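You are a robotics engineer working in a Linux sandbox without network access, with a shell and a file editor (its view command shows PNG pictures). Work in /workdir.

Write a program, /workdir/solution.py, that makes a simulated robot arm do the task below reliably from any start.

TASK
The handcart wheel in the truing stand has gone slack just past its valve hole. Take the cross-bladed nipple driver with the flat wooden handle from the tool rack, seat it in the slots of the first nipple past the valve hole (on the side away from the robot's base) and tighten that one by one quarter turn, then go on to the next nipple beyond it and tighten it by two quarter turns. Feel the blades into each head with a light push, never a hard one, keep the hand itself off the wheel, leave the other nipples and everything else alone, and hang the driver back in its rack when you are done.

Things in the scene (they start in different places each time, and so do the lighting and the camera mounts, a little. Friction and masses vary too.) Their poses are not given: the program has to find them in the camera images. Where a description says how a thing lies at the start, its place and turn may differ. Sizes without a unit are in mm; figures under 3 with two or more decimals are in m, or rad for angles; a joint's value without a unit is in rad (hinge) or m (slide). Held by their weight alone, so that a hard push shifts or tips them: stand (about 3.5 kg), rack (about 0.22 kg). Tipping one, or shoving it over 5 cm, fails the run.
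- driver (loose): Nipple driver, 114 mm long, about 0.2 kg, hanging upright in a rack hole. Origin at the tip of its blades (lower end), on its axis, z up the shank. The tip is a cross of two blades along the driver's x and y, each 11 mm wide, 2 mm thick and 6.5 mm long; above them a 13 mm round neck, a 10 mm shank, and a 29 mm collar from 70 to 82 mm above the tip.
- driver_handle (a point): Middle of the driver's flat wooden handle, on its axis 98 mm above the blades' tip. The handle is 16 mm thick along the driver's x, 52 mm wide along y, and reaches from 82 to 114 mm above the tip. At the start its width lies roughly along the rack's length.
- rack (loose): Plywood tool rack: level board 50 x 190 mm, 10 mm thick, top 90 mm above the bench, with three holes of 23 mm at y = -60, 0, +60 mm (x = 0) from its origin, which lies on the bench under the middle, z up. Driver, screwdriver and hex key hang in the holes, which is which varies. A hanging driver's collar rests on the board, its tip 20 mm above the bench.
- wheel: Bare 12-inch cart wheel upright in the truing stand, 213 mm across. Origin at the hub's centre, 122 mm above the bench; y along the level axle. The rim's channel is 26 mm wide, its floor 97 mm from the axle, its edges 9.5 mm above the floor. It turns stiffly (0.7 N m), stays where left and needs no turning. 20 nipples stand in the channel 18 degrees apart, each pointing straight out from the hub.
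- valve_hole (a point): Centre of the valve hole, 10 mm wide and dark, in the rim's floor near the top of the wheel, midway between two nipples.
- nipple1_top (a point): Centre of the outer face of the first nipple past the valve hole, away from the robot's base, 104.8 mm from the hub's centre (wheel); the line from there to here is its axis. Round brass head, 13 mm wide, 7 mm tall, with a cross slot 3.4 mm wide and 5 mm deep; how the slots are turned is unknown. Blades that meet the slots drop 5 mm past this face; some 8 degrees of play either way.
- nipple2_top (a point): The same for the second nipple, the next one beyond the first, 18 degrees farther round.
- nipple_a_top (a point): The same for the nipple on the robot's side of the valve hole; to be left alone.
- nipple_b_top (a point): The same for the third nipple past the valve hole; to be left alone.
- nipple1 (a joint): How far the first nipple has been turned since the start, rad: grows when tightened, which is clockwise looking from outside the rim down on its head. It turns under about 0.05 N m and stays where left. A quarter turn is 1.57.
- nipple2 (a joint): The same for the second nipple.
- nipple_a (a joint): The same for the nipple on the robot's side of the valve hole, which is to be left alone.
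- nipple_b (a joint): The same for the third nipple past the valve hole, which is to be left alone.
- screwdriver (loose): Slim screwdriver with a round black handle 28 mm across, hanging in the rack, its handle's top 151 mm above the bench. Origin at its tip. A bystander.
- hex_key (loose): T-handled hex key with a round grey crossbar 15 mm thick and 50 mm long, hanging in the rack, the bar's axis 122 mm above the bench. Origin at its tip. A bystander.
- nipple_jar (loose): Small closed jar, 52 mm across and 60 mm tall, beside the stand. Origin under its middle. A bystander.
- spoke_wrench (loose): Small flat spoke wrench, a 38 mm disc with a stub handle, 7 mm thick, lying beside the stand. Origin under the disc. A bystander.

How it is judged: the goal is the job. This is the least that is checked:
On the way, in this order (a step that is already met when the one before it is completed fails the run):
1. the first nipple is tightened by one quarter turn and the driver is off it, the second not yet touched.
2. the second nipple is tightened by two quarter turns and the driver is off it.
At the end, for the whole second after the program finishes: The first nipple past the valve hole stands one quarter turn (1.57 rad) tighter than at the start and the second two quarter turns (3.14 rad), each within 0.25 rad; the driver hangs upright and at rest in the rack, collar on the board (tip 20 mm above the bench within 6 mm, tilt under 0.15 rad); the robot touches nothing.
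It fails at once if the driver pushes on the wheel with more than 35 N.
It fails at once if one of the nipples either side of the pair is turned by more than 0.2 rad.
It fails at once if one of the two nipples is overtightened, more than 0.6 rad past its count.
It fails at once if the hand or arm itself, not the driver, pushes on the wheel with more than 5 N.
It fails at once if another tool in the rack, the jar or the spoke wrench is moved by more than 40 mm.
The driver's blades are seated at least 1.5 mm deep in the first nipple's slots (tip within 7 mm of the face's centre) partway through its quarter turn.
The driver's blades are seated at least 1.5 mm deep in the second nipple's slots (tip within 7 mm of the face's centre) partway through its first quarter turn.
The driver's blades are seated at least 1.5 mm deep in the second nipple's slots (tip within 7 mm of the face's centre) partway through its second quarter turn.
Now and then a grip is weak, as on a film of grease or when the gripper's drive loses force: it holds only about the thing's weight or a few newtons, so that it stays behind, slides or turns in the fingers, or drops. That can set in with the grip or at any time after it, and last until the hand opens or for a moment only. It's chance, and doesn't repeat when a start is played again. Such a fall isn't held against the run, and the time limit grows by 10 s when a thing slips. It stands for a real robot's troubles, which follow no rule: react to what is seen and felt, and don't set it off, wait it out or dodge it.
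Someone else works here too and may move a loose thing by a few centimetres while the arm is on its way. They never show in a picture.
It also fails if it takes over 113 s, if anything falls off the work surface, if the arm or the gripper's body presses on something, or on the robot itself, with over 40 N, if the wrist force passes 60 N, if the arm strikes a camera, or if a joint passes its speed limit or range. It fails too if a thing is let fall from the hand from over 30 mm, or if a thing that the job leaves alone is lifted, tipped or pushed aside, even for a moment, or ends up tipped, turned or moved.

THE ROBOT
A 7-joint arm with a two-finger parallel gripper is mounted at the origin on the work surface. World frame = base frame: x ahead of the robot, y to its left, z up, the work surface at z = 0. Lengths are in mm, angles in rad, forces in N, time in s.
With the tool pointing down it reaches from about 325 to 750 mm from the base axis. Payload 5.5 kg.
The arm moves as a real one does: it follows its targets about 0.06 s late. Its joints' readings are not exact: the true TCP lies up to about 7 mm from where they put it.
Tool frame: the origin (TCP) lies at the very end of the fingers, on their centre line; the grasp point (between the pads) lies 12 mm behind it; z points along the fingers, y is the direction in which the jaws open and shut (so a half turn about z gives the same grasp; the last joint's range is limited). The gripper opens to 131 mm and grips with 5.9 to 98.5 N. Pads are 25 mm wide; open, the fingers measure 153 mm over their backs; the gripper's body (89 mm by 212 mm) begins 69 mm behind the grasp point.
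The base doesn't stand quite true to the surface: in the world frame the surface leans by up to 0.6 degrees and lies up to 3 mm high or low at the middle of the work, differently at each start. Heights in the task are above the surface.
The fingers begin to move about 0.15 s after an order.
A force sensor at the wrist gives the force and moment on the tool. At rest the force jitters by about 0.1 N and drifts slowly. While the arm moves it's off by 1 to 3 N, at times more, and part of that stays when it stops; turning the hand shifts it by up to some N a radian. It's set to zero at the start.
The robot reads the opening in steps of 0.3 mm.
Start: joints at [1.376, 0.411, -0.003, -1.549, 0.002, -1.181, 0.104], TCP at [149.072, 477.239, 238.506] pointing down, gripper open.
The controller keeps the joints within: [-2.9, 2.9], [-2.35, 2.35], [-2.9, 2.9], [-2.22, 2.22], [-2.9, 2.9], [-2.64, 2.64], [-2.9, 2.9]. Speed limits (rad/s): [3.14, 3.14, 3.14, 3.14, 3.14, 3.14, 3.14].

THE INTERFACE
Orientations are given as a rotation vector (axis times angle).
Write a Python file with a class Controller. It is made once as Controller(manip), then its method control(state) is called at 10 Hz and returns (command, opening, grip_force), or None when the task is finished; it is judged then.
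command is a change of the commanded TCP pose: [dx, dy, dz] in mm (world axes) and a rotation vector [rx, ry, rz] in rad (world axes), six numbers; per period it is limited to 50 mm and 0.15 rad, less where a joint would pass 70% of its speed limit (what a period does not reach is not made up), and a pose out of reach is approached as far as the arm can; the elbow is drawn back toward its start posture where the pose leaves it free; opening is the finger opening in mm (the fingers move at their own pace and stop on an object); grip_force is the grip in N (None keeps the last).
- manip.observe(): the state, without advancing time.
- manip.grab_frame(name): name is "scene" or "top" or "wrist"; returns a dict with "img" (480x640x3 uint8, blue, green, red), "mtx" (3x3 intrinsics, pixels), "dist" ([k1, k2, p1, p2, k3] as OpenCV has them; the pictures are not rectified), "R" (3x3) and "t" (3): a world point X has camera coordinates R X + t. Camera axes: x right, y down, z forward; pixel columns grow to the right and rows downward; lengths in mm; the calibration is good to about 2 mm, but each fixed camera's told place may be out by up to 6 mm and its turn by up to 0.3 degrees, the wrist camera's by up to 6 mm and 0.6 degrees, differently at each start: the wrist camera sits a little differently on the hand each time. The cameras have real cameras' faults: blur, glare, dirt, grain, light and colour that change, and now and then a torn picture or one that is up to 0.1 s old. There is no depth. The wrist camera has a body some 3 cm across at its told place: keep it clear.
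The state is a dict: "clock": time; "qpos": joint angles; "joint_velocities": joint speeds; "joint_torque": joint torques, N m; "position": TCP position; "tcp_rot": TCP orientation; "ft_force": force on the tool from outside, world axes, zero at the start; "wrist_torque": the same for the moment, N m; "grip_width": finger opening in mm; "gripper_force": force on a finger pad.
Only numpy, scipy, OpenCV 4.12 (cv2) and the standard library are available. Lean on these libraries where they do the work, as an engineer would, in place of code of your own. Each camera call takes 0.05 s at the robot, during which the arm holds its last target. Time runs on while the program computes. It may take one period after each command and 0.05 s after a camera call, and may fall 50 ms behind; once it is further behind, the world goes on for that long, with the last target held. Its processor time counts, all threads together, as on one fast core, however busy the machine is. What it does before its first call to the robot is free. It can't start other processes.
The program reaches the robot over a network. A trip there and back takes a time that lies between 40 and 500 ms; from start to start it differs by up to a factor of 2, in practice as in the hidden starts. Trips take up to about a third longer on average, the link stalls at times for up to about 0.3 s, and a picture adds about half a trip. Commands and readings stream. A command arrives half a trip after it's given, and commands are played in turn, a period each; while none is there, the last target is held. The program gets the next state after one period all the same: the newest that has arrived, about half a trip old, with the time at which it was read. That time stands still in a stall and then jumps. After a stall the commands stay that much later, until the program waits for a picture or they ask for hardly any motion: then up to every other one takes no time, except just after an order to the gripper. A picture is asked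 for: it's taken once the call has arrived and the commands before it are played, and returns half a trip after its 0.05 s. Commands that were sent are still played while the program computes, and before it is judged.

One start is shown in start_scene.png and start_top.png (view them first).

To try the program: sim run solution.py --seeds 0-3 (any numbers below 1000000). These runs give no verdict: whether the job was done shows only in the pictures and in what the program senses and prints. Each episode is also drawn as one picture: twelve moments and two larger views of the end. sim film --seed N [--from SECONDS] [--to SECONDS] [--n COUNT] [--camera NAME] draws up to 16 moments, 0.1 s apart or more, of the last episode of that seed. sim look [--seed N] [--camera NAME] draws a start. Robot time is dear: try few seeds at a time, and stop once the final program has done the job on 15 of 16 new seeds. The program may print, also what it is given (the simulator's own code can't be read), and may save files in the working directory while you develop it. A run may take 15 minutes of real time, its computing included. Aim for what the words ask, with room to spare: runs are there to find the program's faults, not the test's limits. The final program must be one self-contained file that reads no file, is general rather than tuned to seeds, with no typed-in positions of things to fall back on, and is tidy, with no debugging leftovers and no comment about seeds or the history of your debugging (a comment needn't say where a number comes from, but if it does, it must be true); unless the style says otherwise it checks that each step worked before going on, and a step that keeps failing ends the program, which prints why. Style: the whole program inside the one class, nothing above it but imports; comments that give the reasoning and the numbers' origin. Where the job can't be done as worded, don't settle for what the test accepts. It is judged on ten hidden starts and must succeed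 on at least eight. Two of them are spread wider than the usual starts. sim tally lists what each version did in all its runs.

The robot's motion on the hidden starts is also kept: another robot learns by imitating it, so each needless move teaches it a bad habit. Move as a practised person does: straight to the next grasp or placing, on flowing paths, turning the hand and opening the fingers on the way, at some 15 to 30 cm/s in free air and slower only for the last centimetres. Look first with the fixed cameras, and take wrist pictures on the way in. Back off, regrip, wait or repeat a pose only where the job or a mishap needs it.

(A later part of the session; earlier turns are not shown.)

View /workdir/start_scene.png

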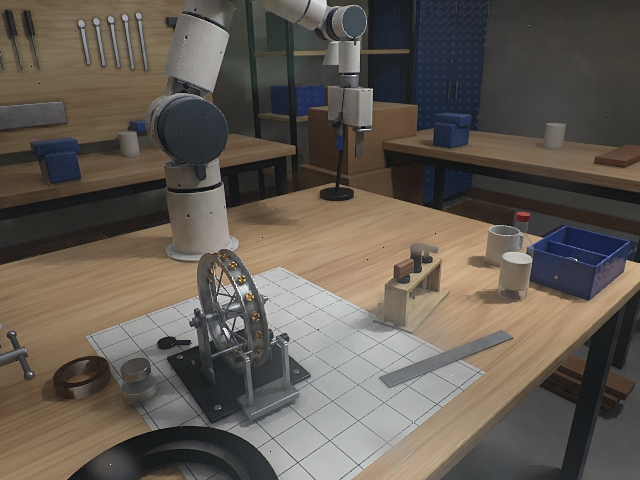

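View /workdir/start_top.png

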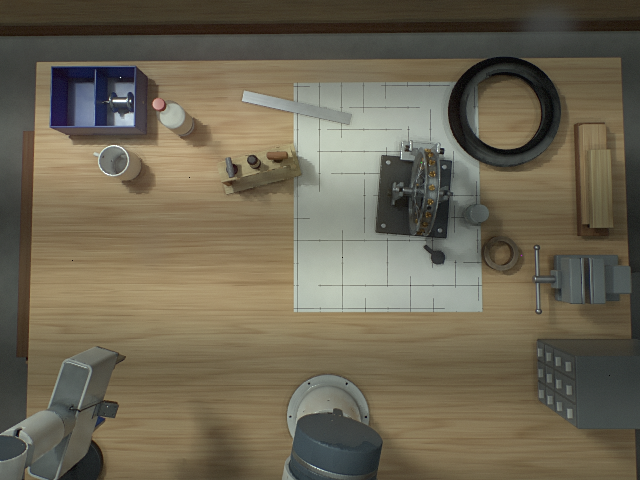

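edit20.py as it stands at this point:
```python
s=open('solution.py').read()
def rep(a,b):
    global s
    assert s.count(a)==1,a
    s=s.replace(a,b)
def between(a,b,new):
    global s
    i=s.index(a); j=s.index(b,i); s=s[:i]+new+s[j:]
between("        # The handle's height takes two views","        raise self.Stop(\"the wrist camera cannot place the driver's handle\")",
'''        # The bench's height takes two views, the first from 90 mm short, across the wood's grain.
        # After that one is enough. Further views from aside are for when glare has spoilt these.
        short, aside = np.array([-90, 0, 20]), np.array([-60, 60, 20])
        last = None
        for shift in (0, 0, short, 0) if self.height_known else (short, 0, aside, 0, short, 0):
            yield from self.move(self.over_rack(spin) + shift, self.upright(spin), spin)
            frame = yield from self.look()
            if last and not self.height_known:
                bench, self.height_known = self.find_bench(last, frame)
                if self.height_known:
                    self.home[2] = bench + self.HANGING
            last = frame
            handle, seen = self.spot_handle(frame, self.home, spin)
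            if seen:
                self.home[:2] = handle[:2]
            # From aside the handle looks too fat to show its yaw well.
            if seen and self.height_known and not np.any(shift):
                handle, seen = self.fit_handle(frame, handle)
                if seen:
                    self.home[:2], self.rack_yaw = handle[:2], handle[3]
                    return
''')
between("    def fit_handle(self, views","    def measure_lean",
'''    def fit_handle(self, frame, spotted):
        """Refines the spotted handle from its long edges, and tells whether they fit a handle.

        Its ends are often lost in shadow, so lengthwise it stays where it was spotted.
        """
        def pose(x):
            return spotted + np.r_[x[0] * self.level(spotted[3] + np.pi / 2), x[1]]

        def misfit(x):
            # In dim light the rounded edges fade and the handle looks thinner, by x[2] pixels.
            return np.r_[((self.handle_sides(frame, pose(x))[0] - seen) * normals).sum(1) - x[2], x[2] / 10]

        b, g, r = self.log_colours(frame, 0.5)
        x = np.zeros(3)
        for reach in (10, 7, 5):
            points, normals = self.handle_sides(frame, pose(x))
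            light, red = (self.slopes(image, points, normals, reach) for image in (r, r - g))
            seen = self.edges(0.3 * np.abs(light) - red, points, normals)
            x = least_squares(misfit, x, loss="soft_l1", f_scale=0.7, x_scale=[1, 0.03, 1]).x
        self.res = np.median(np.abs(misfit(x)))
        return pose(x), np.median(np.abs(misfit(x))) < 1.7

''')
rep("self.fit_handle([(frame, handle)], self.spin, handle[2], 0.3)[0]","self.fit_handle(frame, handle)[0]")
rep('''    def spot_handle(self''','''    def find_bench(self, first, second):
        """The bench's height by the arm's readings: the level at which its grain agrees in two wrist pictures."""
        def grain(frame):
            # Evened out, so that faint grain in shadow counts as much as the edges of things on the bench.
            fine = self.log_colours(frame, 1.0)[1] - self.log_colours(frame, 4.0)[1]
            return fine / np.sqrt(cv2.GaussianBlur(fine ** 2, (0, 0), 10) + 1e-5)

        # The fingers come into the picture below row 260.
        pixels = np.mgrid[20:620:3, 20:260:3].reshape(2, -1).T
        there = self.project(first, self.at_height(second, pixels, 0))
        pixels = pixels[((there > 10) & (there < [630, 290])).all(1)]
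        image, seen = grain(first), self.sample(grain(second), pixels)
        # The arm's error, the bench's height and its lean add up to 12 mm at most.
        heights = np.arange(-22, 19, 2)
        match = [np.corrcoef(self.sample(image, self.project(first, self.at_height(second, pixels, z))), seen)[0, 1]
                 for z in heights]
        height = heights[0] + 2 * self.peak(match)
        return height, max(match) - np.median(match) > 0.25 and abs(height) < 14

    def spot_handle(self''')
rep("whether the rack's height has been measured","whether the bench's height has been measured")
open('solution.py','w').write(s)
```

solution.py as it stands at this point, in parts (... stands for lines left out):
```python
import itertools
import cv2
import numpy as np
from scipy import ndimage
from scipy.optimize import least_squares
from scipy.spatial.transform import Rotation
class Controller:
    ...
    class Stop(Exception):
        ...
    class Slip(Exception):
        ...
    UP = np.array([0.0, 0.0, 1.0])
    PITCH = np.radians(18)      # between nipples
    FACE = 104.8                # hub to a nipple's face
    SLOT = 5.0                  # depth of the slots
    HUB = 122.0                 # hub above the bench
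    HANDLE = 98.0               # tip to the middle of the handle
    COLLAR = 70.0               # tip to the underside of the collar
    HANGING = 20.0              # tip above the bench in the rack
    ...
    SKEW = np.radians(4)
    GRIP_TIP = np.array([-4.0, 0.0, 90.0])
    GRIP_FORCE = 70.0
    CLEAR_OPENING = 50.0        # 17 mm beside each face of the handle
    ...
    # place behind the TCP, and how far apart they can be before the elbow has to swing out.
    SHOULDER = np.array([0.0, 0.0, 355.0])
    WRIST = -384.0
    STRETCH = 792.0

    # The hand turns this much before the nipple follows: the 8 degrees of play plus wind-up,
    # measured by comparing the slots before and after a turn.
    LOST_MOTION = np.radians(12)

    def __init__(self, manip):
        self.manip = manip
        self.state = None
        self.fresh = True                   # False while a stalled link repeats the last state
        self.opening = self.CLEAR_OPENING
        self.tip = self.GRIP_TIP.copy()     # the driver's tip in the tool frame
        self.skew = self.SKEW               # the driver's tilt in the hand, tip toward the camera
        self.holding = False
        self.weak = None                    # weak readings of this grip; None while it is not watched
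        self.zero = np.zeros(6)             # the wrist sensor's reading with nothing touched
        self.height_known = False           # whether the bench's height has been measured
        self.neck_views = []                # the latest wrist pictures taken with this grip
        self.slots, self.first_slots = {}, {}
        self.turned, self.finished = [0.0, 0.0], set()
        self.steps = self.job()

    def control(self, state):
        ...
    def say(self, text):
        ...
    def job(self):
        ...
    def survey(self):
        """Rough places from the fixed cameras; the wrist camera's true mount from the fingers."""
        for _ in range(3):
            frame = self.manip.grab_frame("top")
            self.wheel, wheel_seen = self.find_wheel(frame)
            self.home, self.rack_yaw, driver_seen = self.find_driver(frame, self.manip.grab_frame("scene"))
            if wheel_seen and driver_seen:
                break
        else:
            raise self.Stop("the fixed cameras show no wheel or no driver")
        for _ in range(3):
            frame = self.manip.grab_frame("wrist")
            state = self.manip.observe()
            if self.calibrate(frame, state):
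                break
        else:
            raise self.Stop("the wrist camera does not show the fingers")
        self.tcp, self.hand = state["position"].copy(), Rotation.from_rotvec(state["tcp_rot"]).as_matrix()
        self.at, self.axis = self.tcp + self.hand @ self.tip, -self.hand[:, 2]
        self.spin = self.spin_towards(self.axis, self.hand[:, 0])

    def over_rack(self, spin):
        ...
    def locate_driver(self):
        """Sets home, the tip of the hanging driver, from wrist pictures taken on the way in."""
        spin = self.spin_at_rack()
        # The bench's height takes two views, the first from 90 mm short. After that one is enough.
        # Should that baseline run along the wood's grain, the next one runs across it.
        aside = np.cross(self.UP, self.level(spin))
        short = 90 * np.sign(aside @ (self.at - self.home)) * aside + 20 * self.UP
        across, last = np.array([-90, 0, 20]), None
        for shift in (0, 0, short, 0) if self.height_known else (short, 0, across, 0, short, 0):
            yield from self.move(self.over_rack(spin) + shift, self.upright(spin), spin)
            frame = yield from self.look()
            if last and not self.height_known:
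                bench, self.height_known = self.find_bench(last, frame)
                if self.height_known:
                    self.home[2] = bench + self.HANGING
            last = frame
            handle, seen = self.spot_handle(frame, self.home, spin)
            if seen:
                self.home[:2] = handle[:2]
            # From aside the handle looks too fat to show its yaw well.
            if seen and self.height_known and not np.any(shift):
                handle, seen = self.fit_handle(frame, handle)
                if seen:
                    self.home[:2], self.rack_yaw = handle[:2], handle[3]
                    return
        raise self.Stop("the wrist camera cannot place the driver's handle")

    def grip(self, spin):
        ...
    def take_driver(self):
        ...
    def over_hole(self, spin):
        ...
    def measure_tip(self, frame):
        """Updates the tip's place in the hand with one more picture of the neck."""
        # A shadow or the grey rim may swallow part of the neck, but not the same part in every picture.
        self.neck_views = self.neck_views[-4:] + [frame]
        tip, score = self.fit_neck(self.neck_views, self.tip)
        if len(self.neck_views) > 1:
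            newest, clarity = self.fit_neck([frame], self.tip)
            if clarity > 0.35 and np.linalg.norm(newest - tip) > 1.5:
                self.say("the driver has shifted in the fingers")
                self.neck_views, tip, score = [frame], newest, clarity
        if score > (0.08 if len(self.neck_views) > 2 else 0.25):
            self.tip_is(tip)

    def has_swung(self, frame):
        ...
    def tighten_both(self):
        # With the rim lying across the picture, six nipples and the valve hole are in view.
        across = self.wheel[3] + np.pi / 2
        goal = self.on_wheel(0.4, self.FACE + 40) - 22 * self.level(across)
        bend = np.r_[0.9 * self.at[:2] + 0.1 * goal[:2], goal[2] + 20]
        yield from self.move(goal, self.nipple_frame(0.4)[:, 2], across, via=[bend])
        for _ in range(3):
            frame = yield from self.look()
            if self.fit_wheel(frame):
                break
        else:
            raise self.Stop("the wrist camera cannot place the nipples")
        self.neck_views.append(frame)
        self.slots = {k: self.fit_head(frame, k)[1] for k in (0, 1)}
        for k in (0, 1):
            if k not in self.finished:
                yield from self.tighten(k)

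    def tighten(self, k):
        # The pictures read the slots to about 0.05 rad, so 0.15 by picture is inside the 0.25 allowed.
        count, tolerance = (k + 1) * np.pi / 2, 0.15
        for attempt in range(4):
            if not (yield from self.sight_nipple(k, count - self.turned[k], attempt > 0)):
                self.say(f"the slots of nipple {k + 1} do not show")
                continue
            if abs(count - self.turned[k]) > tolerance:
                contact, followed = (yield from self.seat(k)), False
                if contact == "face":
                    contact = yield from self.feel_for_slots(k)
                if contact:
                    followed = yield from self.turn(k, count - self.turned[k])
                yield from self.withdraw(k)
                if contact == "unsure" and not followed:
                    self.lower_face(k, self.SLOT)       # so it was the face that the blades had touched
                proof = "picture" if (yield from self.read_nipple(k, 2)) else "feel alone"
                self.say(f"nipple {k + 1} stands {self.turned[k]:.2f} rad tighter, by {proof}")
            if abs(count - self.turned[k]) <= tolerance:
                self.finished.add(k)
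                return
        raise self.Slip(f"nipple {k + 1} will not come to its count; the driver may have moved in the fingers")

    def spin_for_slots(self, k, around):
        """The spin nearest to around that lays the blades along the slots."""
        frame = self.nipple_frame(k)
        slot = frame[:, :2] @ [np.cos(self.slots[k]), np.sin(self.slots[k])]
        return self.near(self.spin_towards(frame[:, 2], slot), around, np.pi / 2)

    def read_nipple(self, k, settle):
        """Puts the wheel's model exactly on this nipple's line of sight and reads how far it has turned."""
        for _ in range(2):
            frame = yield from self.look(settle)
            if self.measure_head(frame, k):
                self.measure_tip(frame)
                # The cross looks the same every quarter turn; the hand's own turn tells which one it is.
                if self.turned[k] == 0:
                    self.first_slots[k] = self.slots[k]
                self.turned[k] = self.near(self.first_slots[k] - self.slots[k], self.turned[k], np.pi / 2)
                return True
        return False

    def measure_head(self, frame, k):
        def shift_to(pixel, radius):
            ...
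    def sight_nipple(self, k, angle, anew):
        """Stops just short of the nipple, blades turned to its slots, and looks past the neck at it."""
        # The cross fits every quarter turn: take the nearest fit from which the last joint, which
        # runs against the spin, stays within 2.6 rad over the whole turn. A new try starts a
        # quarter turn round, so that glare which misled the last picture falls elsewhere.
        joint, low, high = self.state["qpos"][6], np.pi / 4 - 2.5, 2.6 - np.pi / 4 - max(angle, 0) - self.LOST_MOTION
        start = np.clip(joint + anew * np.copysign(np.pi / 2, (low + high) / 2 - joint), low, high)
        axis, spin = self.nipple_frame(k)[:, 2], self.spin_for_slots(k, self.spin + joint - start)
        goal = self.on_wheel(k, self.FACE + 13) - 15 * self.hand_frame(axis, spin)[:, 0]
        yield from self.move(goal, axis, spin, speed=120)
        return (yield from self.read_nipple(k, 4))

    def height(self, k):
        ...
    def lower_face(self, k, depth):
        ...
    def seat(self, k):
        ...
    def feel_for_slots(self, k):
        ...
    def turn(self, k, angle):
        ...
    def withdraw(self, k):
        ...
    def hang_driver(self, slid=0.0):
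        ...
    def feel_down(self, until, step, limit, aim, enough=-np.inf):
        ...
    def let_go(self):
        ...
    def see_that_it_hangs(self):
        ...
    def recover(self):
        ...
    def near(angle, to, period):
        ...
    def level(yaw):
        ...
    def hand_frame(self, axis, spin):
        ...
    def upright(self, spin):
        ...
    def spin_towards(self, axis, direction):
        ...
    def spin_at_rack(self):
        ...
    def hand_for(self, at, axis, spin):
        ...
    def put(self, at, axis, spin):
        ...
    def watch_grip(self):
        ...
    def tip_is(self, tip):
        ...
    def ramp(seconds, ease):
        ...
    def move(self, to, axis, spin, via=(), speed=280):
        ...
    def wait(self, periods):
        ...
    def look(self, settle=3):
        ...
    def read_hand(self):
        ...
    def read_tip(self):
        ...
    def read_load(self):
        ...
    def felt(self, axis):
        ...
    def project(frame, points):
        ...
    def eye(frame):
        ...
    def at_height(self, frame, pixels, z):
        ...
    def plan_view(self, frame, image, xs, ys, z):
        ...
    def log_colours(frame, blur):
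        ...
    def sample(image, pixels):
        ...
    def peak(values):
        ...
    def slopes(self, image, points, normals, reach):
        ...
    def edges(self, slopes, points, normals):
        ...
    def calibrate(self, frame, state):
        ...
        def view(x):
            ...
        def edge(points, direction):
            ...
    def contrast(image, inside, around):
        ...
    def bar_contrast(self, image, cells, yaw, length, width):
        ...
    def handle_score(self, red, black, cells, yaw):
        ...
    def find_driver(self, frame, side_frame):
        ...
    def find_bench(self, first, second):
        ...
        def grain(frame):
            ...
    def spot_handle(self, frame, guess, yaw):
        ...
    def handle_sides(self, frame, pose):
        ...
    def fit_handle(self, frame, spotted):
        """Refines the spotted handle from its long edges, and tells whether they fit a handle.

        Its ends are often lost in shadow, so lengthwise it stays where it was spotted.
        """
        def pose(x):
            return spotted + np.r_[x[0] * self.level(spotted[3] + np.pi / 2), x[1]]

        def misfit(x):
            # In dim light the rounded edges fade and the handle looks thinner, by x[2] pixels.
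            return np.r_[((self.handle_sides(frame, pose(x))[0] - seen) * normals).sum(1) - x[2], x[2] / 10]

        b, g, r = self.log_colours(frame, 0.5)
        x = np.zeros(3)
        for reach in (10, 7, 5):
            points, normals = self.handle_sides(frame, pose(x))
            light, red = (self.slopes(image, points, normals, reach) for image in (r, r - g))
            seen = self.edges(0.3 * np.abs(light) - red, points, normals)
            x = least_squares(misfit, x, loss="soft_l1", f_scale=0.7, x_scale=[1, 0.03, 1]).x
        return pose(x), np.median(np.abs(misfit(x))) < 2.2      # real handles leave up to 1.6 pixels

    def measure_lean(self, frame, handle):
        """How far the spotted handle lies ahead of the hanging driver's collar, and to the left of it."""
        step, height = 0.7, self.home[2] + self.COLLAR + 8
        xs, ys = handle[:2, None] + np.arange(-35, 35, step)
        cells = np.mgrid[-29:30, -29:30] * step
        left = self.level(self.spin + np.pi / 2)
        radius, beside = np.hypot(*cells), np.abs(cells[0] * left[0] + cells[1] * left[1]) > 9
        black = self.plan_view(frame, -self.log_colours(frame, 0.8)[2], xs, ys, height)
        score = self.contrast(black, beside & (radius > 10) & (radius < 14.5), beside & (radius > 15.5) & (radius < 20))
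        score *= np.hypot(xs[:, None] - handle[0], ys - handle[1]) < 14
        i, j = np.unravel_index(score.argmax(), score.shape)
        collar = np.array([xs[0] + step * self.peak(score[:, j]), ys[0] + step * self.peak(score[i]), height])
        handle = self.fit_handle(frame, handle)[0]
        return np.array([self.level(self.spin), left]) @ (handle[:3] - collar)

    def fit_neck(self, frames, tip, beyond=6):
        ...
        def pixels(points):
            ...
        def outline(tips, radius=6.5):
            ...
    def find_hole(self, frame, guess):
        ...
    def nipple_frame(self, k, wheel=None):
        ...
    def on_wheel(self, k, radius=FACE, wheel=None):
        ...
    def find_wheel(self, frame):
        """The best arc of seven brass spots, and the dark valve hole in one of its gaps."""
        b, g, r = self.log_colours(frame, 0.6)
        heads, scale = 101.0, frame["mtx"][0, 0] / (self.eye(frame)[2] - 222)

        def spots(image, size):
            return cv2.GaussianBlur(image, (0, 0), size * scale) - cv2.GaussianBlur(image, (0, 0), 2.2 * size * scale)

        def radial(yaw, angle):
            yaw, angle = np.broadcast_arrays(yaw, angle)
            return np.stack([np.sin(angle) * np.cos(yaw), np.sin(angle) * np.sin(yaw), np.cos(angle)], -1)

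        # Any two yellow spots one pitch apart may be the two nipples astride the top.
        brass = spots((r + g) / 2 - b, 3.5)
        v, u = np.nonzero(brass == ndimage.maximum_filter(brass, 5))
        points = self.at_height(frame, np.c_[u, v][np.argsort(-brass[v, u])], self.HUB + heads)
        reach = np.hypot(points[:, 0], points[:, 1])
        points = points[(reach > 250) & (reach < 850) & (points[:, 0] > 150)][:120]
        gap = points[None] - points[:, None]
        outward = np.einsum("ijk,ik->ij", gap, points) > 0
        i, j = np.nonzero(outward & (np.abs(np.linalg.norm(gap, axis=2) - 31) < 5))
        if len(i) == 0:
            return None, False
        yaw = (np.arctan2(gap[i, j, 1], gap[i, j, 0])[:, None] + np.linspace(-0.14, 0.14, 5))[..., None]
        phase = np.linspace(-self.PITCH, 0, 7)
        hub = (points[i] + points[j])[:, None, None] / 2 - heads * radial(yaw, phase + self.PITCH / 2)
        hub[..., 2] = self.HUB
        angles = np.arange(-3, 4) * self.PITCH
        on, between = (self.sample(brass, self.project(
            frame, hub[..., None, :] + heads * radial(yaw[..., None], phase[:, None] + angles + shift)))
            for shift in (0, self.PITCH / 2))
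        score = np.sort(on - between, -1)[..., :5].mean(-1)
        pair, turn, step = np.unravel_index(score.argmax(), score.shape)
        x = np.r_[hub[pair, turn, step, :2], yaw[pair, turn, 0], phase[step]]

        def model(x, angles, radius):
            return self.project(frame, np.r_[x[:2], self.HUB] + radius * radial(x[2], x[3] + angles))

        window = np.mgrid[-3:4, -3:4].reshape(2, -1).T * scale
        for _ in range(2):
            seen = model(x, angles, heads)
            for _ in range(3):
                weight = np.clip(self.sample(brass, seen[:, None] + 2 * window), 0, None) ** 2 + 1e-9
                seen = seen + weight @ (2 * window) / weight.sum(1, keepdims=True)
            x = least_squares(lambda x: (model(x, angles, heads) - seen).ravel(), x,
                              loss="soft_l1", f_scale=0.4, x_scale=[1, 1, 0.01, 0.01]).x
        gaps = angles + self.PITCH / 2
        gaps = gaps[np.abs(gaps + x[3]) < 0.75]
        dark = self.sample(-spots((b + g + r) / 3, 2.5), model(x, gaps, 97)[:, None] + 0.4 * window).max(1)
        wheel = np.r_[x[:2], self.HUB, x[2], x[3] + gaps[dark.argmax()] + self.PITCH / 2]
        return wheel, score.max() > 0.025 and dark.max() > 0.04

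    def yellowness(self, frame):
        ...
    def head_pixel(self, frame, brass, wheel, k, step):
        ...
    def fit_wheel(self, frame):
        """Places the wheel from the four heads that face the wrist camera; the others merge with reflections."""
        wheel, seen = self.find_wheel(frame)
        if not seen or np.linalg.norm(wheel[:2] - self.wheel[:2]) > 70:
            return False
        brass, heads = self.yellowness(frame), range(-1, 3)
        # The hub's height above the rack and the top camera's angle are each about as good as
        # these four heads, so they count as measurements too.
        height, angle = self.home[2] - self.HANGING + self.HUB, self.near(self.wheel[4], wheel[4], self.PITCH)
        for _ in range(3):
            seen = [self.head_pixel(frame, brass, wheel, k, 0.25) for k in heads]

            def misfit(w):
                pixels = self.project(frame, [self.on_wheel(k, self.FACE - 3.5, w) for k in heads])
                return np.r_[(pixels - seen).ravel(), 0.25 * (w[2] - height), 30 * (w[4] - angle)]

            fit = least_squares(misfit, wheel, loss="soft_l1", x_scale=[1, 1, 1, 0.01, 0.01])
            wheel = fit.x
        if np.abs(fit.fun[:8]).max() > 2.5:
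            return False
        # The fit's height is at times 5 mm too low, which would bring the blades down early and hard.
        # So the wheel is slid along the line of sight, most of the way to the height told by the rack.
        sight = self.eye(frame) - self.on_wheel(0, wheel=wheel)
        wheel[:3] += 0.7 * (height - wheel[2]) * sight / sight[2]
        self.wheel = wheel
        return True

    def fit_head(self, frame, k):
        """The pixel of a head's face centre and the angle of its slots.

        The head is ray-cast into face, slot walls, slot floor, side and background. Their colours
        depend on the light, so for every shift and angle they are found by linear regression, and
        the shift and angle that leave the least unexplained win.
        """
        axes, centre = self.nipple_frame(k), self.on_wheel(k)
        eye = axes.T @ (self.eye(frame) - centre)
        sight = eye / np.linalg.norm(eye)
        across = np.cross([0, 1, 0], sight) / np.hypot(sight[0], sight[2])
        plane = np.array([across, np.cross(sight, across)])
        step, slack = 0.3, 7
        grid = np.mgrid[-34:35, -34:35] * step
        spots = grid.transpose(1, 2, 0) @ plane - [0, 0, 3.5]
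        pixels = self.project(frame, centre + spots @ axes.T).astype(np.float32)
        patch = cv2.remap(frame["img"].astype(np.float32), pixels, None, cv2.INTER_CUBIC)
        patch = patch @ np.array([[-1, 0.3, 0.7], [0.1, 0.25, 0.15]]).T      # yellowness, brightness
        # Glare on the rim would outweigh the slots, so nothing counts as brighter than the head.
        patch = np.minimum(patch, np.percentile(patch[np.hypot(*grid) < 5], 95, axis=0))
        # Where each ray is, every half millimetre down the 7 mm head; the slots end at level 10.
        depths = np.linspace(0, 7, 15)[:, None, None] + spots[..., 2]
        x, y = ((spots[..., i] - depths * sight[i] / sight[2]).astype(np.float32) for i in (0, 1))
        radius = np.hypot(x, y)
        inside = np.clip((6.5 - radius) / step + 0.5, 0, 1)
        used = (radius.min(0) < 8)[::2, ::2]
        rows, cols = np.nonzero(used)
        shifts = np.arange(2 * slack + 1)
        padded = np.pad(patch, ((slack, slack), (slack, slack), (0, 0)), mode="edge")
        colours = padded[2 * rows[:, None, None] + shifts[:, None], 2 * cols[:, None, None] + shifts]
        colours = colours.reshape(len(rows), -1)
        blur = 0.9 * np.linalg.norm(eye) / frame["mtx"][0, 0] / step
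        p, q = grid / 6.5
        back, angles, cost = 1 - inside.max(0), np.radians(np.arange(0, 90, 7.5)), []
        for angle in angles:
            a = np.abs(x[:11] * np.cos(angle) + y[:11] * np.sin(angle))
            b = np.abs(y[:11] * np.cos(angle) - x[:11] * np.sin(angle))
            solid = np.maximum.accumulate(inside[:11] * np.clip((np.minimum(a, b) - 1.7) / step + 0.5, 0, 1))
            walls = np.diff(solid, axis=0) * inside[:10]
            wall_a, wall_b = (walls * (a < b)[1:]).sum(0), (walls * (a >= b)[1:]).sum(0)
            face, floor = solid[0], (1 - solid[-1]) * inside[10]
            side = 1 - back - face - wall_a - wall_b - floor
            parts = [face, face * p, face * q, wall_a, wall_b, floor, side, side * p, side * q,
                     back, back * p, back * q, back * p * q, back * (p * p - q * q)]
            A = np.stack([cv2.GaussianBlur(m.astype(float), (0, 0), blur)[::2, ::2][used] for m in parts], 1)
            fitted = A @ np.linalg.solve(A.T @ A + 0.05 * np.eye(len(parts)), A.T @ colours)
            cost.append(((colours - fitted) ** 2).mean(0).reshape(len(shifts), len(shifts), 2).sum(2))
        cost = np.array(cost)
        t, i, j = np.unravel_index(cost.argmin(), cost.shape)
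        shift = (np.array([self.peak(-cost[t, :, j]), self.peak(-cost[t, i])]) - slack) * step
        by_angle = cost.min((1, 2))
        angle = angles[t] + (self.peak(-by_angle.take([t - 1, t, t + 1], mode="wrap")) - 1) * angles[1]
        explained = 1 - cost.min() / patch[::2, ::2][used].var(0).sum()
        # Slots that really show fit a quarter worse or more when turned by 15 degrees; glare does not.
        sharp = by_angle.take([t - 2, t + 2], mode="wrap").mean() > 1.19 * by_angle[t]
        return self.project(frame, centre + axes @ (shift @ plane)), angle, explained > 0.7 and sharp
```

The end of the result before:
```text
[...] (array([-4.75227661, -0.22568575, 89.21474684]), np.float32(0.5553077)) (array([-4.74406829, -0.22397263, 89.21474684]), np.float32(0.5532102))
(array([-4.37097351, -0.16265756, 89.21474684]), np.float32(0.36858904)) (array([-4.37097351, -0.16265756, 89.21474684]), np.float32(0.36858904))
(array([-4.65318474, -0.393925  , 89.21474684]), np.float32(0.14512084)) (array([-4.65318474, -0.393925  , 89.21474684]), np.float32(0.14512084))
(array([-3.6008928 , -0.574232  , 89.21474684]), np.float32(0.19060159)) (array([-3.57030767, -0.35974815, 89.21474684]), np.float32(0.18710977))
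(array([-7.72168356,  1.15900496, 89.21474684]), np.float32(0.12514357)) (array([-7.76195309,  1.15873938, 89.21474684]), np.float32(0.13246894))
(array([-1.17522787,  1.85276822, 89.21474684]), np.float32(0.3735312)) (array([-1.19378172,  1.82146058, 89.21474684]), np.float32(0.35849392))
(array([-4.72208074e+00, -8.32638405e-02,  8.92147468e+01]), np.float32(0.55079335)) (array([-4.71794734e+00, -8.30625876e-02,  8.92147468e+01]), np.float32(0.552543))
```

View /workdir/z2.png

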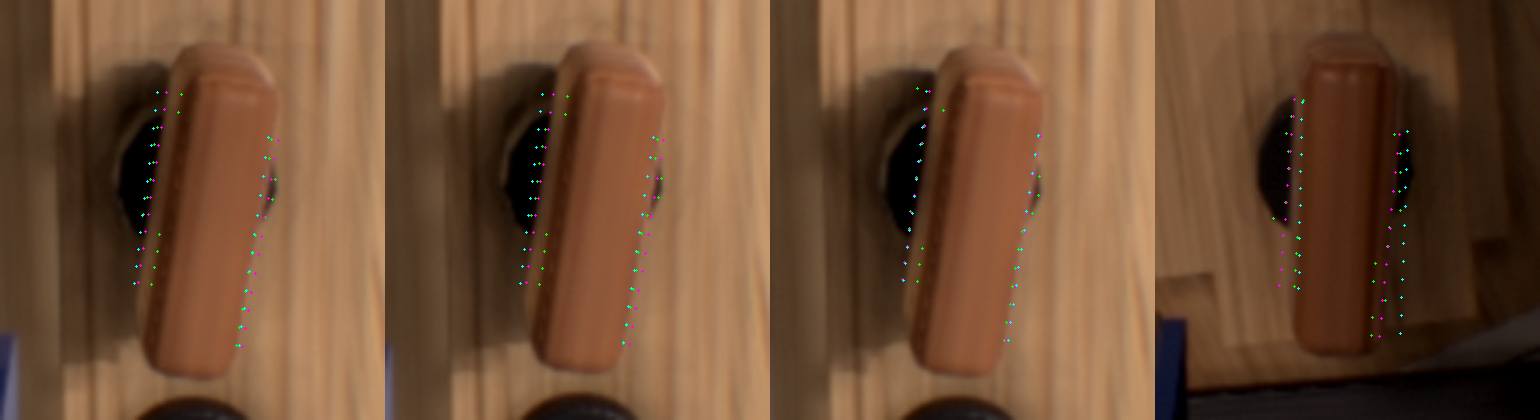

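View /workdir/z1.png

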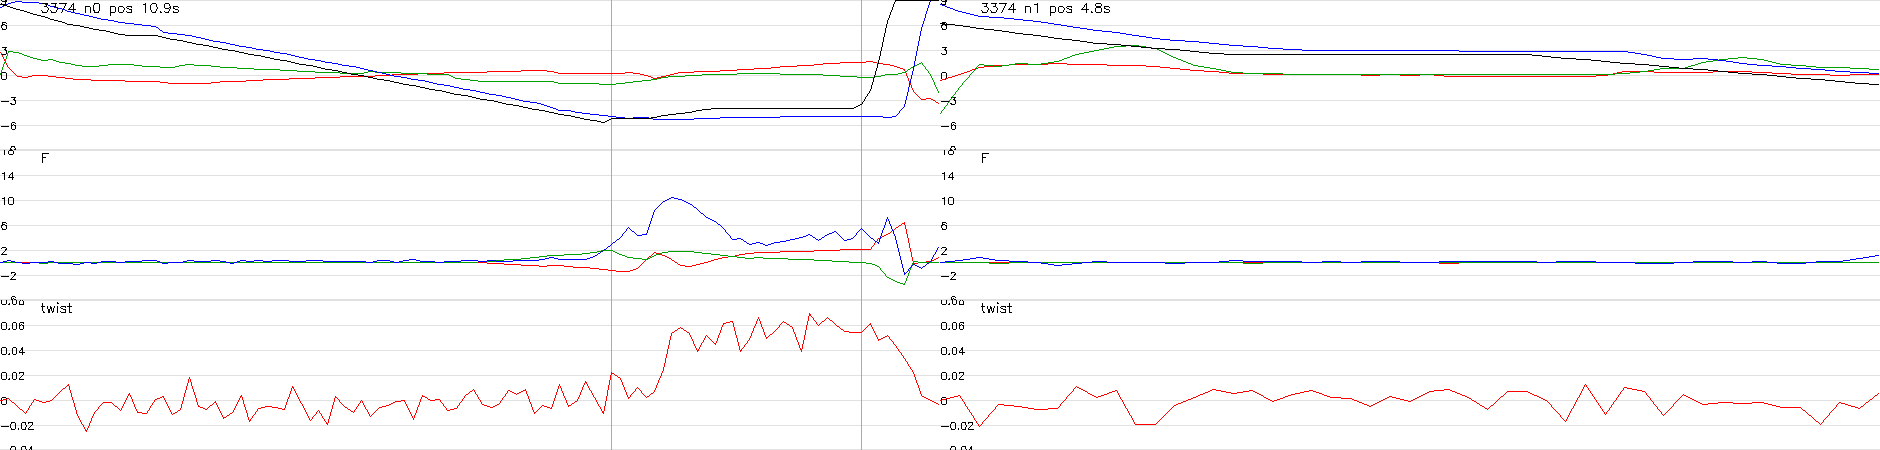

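```bash
cd /workdir && sed -e 's/        return self.project(frame, centre + axes @ (shift @ plane)), angle/        self.q=(explained, by_angle.take([t - 2, t + 2], mode="wrap").mean()\/by_angle[t])\n&/' solution.py > solq.py && cat > t27.py <<'E'
import pickle,glob,os,numpy as np
from solq import Controller as C
for f in sorted(glob.glob('d/r_*.pkl'),key=os.path.getmtime):
    log,pics=pickle.load(open(f,'rb'))
    P=[p for p in pics if 'tip' in p]
    o=[i for i,p in enumerate(P) if p['where'].startswith('look/')]
    if not o: continue
    o=o[0]; c=C(None); c.home=P[o]['home']; c.wheel=P[o]['wheel'].copy()
    ok=c.fit_wheel(P[o])
    if not ok: print(f,'no fit'); continue
    ov=[]; s=f[4:-4].rjust(5)
    for k in (0,1):
        w=c.wheel.copy(); px,a,seen=c.fit_head(P[o],k); ov.append(a); s+=' ov%d %s %.2f %.2f'%(k,'TF'[not seen],*c.q)
    print(s); s='      '
    for p in P[o+1:]:
        if 'read_nipple' not in p['where']: continue
        c.wheel=p['wheel'].copy(); tip=p['tcp']+p['hand']@p['tip']
        k=int(np.argmin([np.linalg.norm(tip+14*p['hand'][:,0]-c.on_wheel(k)) for k in (0,1)]))
        ok=c.measure_head(p,k)
        s+=' | %s%d %s d%5.2f (%.2f %.2f)'%('S' if 'sight' in p['where'] else 'r',k,'TF'[not ok],c.near(c.slots.get(k,0)-ov[k],0,np.pi/2) if ok else np.nan,*c.q)
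    print(s)
E
python3 t27.py
```

```text
 2550 ov0 T 0.91 1.70 ov1 T 0.92 1.93
      
 9442 ov0 T 0.94 1.81 ov1 T 0.95 2.55
      
 3971 ov0 T 0.91 1.66 ov1 T 0.93 2.39
      
 6844 ov0 T 0.93 2.36 ov1 T 0.92 2.20
      
  100 ov0 T 0.94 1.74 ov1 T 0.93 1.72
      
 6168 ov0 T 0.88 1.67 ov1 T 0.91 2.05
      
  408 ov0 T 0.92 1.73 ov1 T 0.91 1.99
      
 8044 ov0 T 0.91 1.47 ov1 T 0.93 2.01
       | S0 T d-0.07 (0.86 1.40) | r0 T d-0.03 (0.90 1.79) | S1 T d 0.02 (0.90 2.02) | r1 T d 0.07 (0.93 2.21)
 2359 ov0 T 0.88 1.58 ov1 T 0.89 1.96
       | S0 T d-0.09 (0.90 1.95) | r0 T d-0.09 (0.89 1.51) | S1 T d 0.03 (0.89 1.89) | r1 T d 0.02 (0.90 1.53)
 2641 ov0 T 0.95 1.93 ov1 T 0.95 2.16
       | S0 T d 0.02 (0.95 1.69) | r0 T d 0.01 (0.95 2.10) | S1 T d-0.04 (0.91 1.51) | r1 T d-0.02 (0.96 2.74)
  543 ov0 T 0.92 1.99 ov1 T 0.91 1.61
       | S0 T d 0.02 (0.86 1.50) | r0 T d 0.05 (0.93 2.27) | S1 T d-0.01 (0.90 1.88) | r1 T d-0.01 (0.95 3.05)
 3343 ov0 T 0.93 1.92 ov1 T 0.93 2.21
       | S0 T d-0.01 (0.89 1.78) | r0 T d 0.01 (0.93 1.90) | S1 T d 0.04 (0.86 1.58) | r1 T d 0.04 (0.91 1.98)
 4926 ov0 T 0.92 2.08 ov1 T 0.95 3.05
       | S0 T d 0.02 (0.92 1.94) | r0 T d 0.04 (0.89 1.60) | S1 T d 0.01 (0.90 1.64) | r1 T d 0.02 (0.88 1.67)
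  437 ov0 T 0.95 2.83 ov1 T 0.94 2.58
       | S0 T d 0.01 (0.93 2.61) | r0 T d 0.01 (0.90 1.89) | S1 T d-0.03 (0.90 1.48) | r1 T d-0.08 (0.91 1.40)
 7553 ov0 T 0.95 2.55 ov1 T 0.93 2.60
       | S0 T d 0.02 (0.94 2.34) | r0 T d 0.05 (0.91 2.04) | S1 T d 0.01 (0.90 1.53) | r1 T d 0.01 (0.92 1.69)
 2805 ov0 T 0.87 1.60 ov1 T 0.92 1.99
       | S0 T d-0.00 (0.85 1.66) | r0 T d 0.01 (0.86 1.62) | S1 T d 0.04 (0.85 1.66) | r1 T d 0.02 (0.83 1.33)
 6842 ov0 T 0.95 2.42 ov1 T 0.92 1.44
       | S0 T d-0.02 (0.92 1.96) | r0 T d-0.03 (0.92 1.85) | S1 T d 0.03 (0.93 1.67) | r1 T d 0.05 (0.94 1.95)
 6391 ov0 T 0.91 1.66 ov1 T 0.95 2.33
       | S0 T d-0.00 (0.91 1.59) | r0 T d-0.00 (0.93 2.01) | S1 T d-0.01 (0.94 2.05) | r1 T d-0.02 (0.92 1.70)
 9352 ov0 T 0.94 1.54 ov1 T 0.94 3.26
       | S0 T d 0.04 (0.93 1.51) | r0 T d 0.05 (0.95 1.80) | S1 T d-0.00 (0.92 2.40) | S1 T d-0.06 (0.89 1.35)
 7864 ov0 T 0.93 1.62 ov1 T 0.90 1.70
       | S0 T d 0.03 (0.92 1.45) | r0 T d-0.00 (0.91 1.52) | S1 T d-0.00 (0.92 1.83) | r1 T d 0.03 (0.91 1.57)
  420 ov0 T 0.89 2.15 ov1 T 0.90 2.46
       | S0 T d-0.02 (0.86 2.13) | r0 T d 0.00 (0.88 1.89) | S1 T d-0.03 (0.86 1.78) | r1 T d-0.01 (0.82 1.40)
 5446 ov0 T 0.90 1.76 ov1 T 0.92 1.87
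       | S0 T d 0.01 (0.92 1.68) | r0 T d 0.01 (0.94 2.02) | S1 T d 0.01 (0.89 2.02) | r1 T d-0.04 (0.95 1.49)
 7590 ov0 T 0.92 1.98 ov1 T 0.94 2.24
       | S0 T d 0.02 (0.94 2.30) | r0 T d 0.04 (0.92 1.63) | S1 T d-0.02 (0.92 2.83) | r1 T d-0.00 (0.90 2.02)
  665 ov0 T 0.93 1.86 ov1 T 0.92 1.82
       | S0 T d-0.03 (0.89 1.76) | r0 T d-0.03 (0.89 1.81) | S1 T d-0.02 (0.89 1.52) | r1 T d-0.00 (0.86 1.41)
 4265 ov0 T 0.93 1.61 ov1 T 0.95 2.10
       | S0 F d  nan (0.86 1.09) | S0 T d 0.03 (0.91 1.53) | r0 T d-0.01 (0.91 1.69) | S1 T d 0.04 (0.91 2.09) | r1 T d 0.08 (0.93 2.41)
 6030 ov0 T 0.92 1.73 ov1 T 0.92 1.91
       | S0 T d-0.03 (0.88 1.63) | r0 T d-0.03 (0.87 1.65) | S1 T d-0.02 (0.90 2.01) | r1 T d-0.04 (0.89 2.14)
 5365 ov0 T 0.90 1.68 ov1 T 0.94 3.21
       | S0 T d-0.04 (0.86 1.33) | r0 T d-0.01 (0.84 1.25) | S1 T d 0.02 (0.90 1.88) | r1 T d-0.00 (0.91 1.93)
d/r_2401.pkl no fit
 3374 ov0 T 0.93 1.80 ov1 T 0.93 1.71
       | S0 T d 0.00 (0.91 1.65) | r0 T d-0.03 (0.93 1.85) | S1 T d 0.07 (0.91 1.63) | r1 T d-0.04 (0.92 1.32)
 8985 ov0 T 0.90 1.73 ov1 T 0.89 1.83
       | S0 F d  nan (0.83 1.15) | S0 F d  nan (0.83 1.08) | S0 T d-0.03 (0.86 1.44) | r0 T d-0.06 (0.88 1.26) | S1 T d-0.07 (0.87 1.45) | r1 T d-0.06 (0.89 1.52)
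```

```bash
cd /workdir && cat > edit24.py <<'E'
exec(open('edit20.py').read().split('between("        # The handle')[0])
# handle gate
rep('''                handle, seen = self.fit_handle(frame, handle)
                if seen:
                    self.home[:2], self.rack_yaw = handle[:2], handle[3]
                    return
''','''                self.home[0], self.home[1], _, self.rack_yaw = self.fit_handle(frame, handle)
                return
''')
rep('''        """Refines the spotted handle from its long edges, and tells whether they fit a handle.

        Its ends are often lost in shadow, so lengthwise it stays where it was spotted.
        """''','''        """Refines the spotted handle's side place and yaw from its long edges; its ends are often in shadow."""''')
rep("        return pose(x), np.median(np.abs(misfit(x))) < 2.2      # real handles leave up to 1.6 pixels","        return pose(x)")
rep("self.fit_handle(frame, handle)[0]","self.fit_handle(frame, handle)")
# shift
rep('''            if clarity > 0.35 and np.linalg.norm(newest - tip) > 1.5:''','''            # It can swing along the jaws but not across them; that would be clutter behind the neck.
            if clarity > 0.35 and abs(newest[0] - tip[0]) > 1.5 and abs(newest[1] - tip[1]) < 1:''')
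# slots
rep('''        self.slots, self.first_slots = {}, {}
''','''        self.slots, self.first_slots = {}, {}
        self.untouched = {0: [], 1: []}     # all readings of a nipple's slots, until the blades go down on it
''')
between("        goal = self.on_wheel(0.4, self.FACE + 40)","        for k in (0, 1):\n            if k not in self.finished",
'''        for middle in (0.4, 1.2, -0.4):     # in pitches past the first nipple; another place moves the glare
            goal = self.on_wheel(middle, self.FACE + 40) - 22 * self.level(across)
            bend = np.r_[0.9 * self.at[:2] + 0.1 * goal[:2], goal[2] + 20]
            yield from self.move(goal, self.nipple_frame(middle)[:, 2], across, via=[bend])
            frame = yield from self.look()
            if self.fit_wheel(frame):
                break
        else:
            raise self.Stop("the wrist camera cannot place the nipples")
        self.neck_views.append(frame)
        self.slots = {k: self.fit_head(frame, k)[1] for k in (0, 1)}
        for k, readings in self.untouched.items():
            readings.append(self.slots[k])
''')
rep("                if self.turned[k] == 0:\n","                if k in self.untouched:\n")
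rep('''        return (yield from self.read_nipple(k, 4))
''','''        seen = yield from self.read_nipple(k, 4)
        if seen and k in self.untouched:
            # The whole count hangs on the first reading and glare can fake slots, so a view from
            # another side has to agree. True readings differ by up to 0.09 rad.
            earlier = np.array(self.untouched[k])
            self.untouched[k].append(self.slots[k])
            return np.abs(self.near(earlier - self.slots[k], 0, np.pi / 2)).min() < 0.15
        return seen
''')
rep('''                contact, followed = (yield from self.seat(k)), False
''','''                self.untouched.pop(k, None)
                contact, followed = (yield from self.seat(k)), False
''')
rep("do not show\")\n                continue","do not show clearly\")\n                continue")
# valve hole
rep('''"""The best arc of seven brass spots, and the dark valve hole in one of its gaps."""''','''"""The best arc of seven brass spots, and how dark the valve hole in one of its gaps is (0: no arc)."""''')
rep("            return None, False\n","            return None, 0\n")
rep("        return wheel, score.max() > 0.025 and dark.max() > 0.04","        return wheel, dark.max() * (score.max() > 0.025)")
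rep("self.wheel, wheel_seen = self.find_wheel(frame)","self.wheel, valve_hole = self.find_wheel(frame)")
rep("            if wheel_seen and driver_seen:","            if valve_hole > self.DARK and driver_seen:")
rep('''        wheel, seen = self.find_wheel(frame)
        if not seen or np.linalg.norm(wheel[:2] - self.wheel[:2]) > 70:
            return False
''','''        wheel, valve_hole = self.find_wheel(frame)
        if valve_hole <= 0:
            return False
        # Overexposure washes the hole out. Then it must be within half a pitch of where it was seen before.
        if np.linalg.norm(self.on_wheel(0, wheel=wheel) - self.on_wheel(0)) > (70 if valve_hole > self.DARK else 16):
            return False
''')
rep('''    LOST_MOTION = np.radians(12)
''','''    LOST_MOTION = np.radians(12)

    DARK = 0.04                 # the least contrast, in log brightness, of a valve hole that plainly shows
''')
open('solution.py','w').write(s)
E
python3 edit24.py; awk 'length>120' solution.py; sed -e 's/        return self.project(frame, centre + axes @ (shift @ plane)), angle/        self.q=(explained, by_angle.take([t - 2, t + 2], mode="wrap").mean()\/by_angle[t])\n&/' solution.py > solq.py; python3 t27.py | grep -A1 -E "2401|no fit"; python3 mkdev.py; sim run dev.py --seeds 120,123,124
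```

```text
 2401 ov0 T 0.91 1.28 ov1 T 0.94 1.86
      
seed 120: ran (53.66 s, 1.38 s of it while the program computed)
  peaks (forces smoothed over 0.04 s; joint_speed as a share of its limit): {'wrist_N': 7.19, 'joint_speed': 0.35}
  printed:
    key 2401
      9.0 s  holding the driver
     18.1 s  nipple 1: touch at 1.3 mm, face
     20.7 s  nipple 1: the blades have dropped in
     24.8 s  nipple 1 stands 1.68 rad tighter, by picture
     34.4 s  nipple 2: touch at -4.0 mm, unsure
     40.8 s  nipple 2 stands 3.12 rad tighter, by picture
     51.8 s  done
seed 123: ran (54.34 s, 1.43 s of it while the program computed)
  peaks (forces smoothed over 0.04 s; joint_speed as a share of its limit): {'wrist_N': 7.65, 'joint_speed': 0.32}
  printed:
    key 3374
      8.2 s  holding the driver
     22.1 s  nipple 1: touch at -6.1 mm, floor
     26.3 s  nipple 1 stands 1.61 rad tighter, by picture
     32.7 s  nipple 2: touch at -0.0 mm, face
     35.2 s  nipple 2: the blades have dropped in
     41.5 s  nipple 2 stands 3.23 rad tighter, by picture
     52.6 s  done
seed 124: ran (76.68 s, 2.11 s of it while the program computed)
  peaks (forces smoothed over 0.04 s; joint_speed as a share of its limit): {'wrist_N': 16.96, 'joint_speed': 0.57}
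  printed:
    key 8985
      8.8 s  holding the driver
     20.2 s  nipple 1: touch at -3.1 mm, unsure
     21.4 s  nipple 1 does not follow the blades
     22.6 s  nipple 1 stands 0.05 rad tighter, by picture
     27.7 s  nipple 1: touch at 4.6 mm, face
     30.0 s  nipple 1: the blades have dropped in
     31.3 s  nipple 1 does not follow the blades
     32.5 s  nipple 1 stands 0.11 rad tighter, by picture
     35.1 s  the slots of nipple 1 do not show clearly
     45.0 s  nipple 1: touch at -4.8 mm, unsure
     49.0 s  nipple 1 stands 1.56 rad tighter, by picture
     58.6 s  nipple 2: touch at -3.1 mm, unsure
     64.9 s  nipple 2 stands 3.14 rad tighter, by picture
     74.8 s  done
seed 120 drawn, picture: /workdir/pics/film_183_120.png
seed 123 drawn, picture: /workdir/pics/film_183_123.png
seed 124 drawn, picture: /workdir/pics/film_183_124.png
3 run
```

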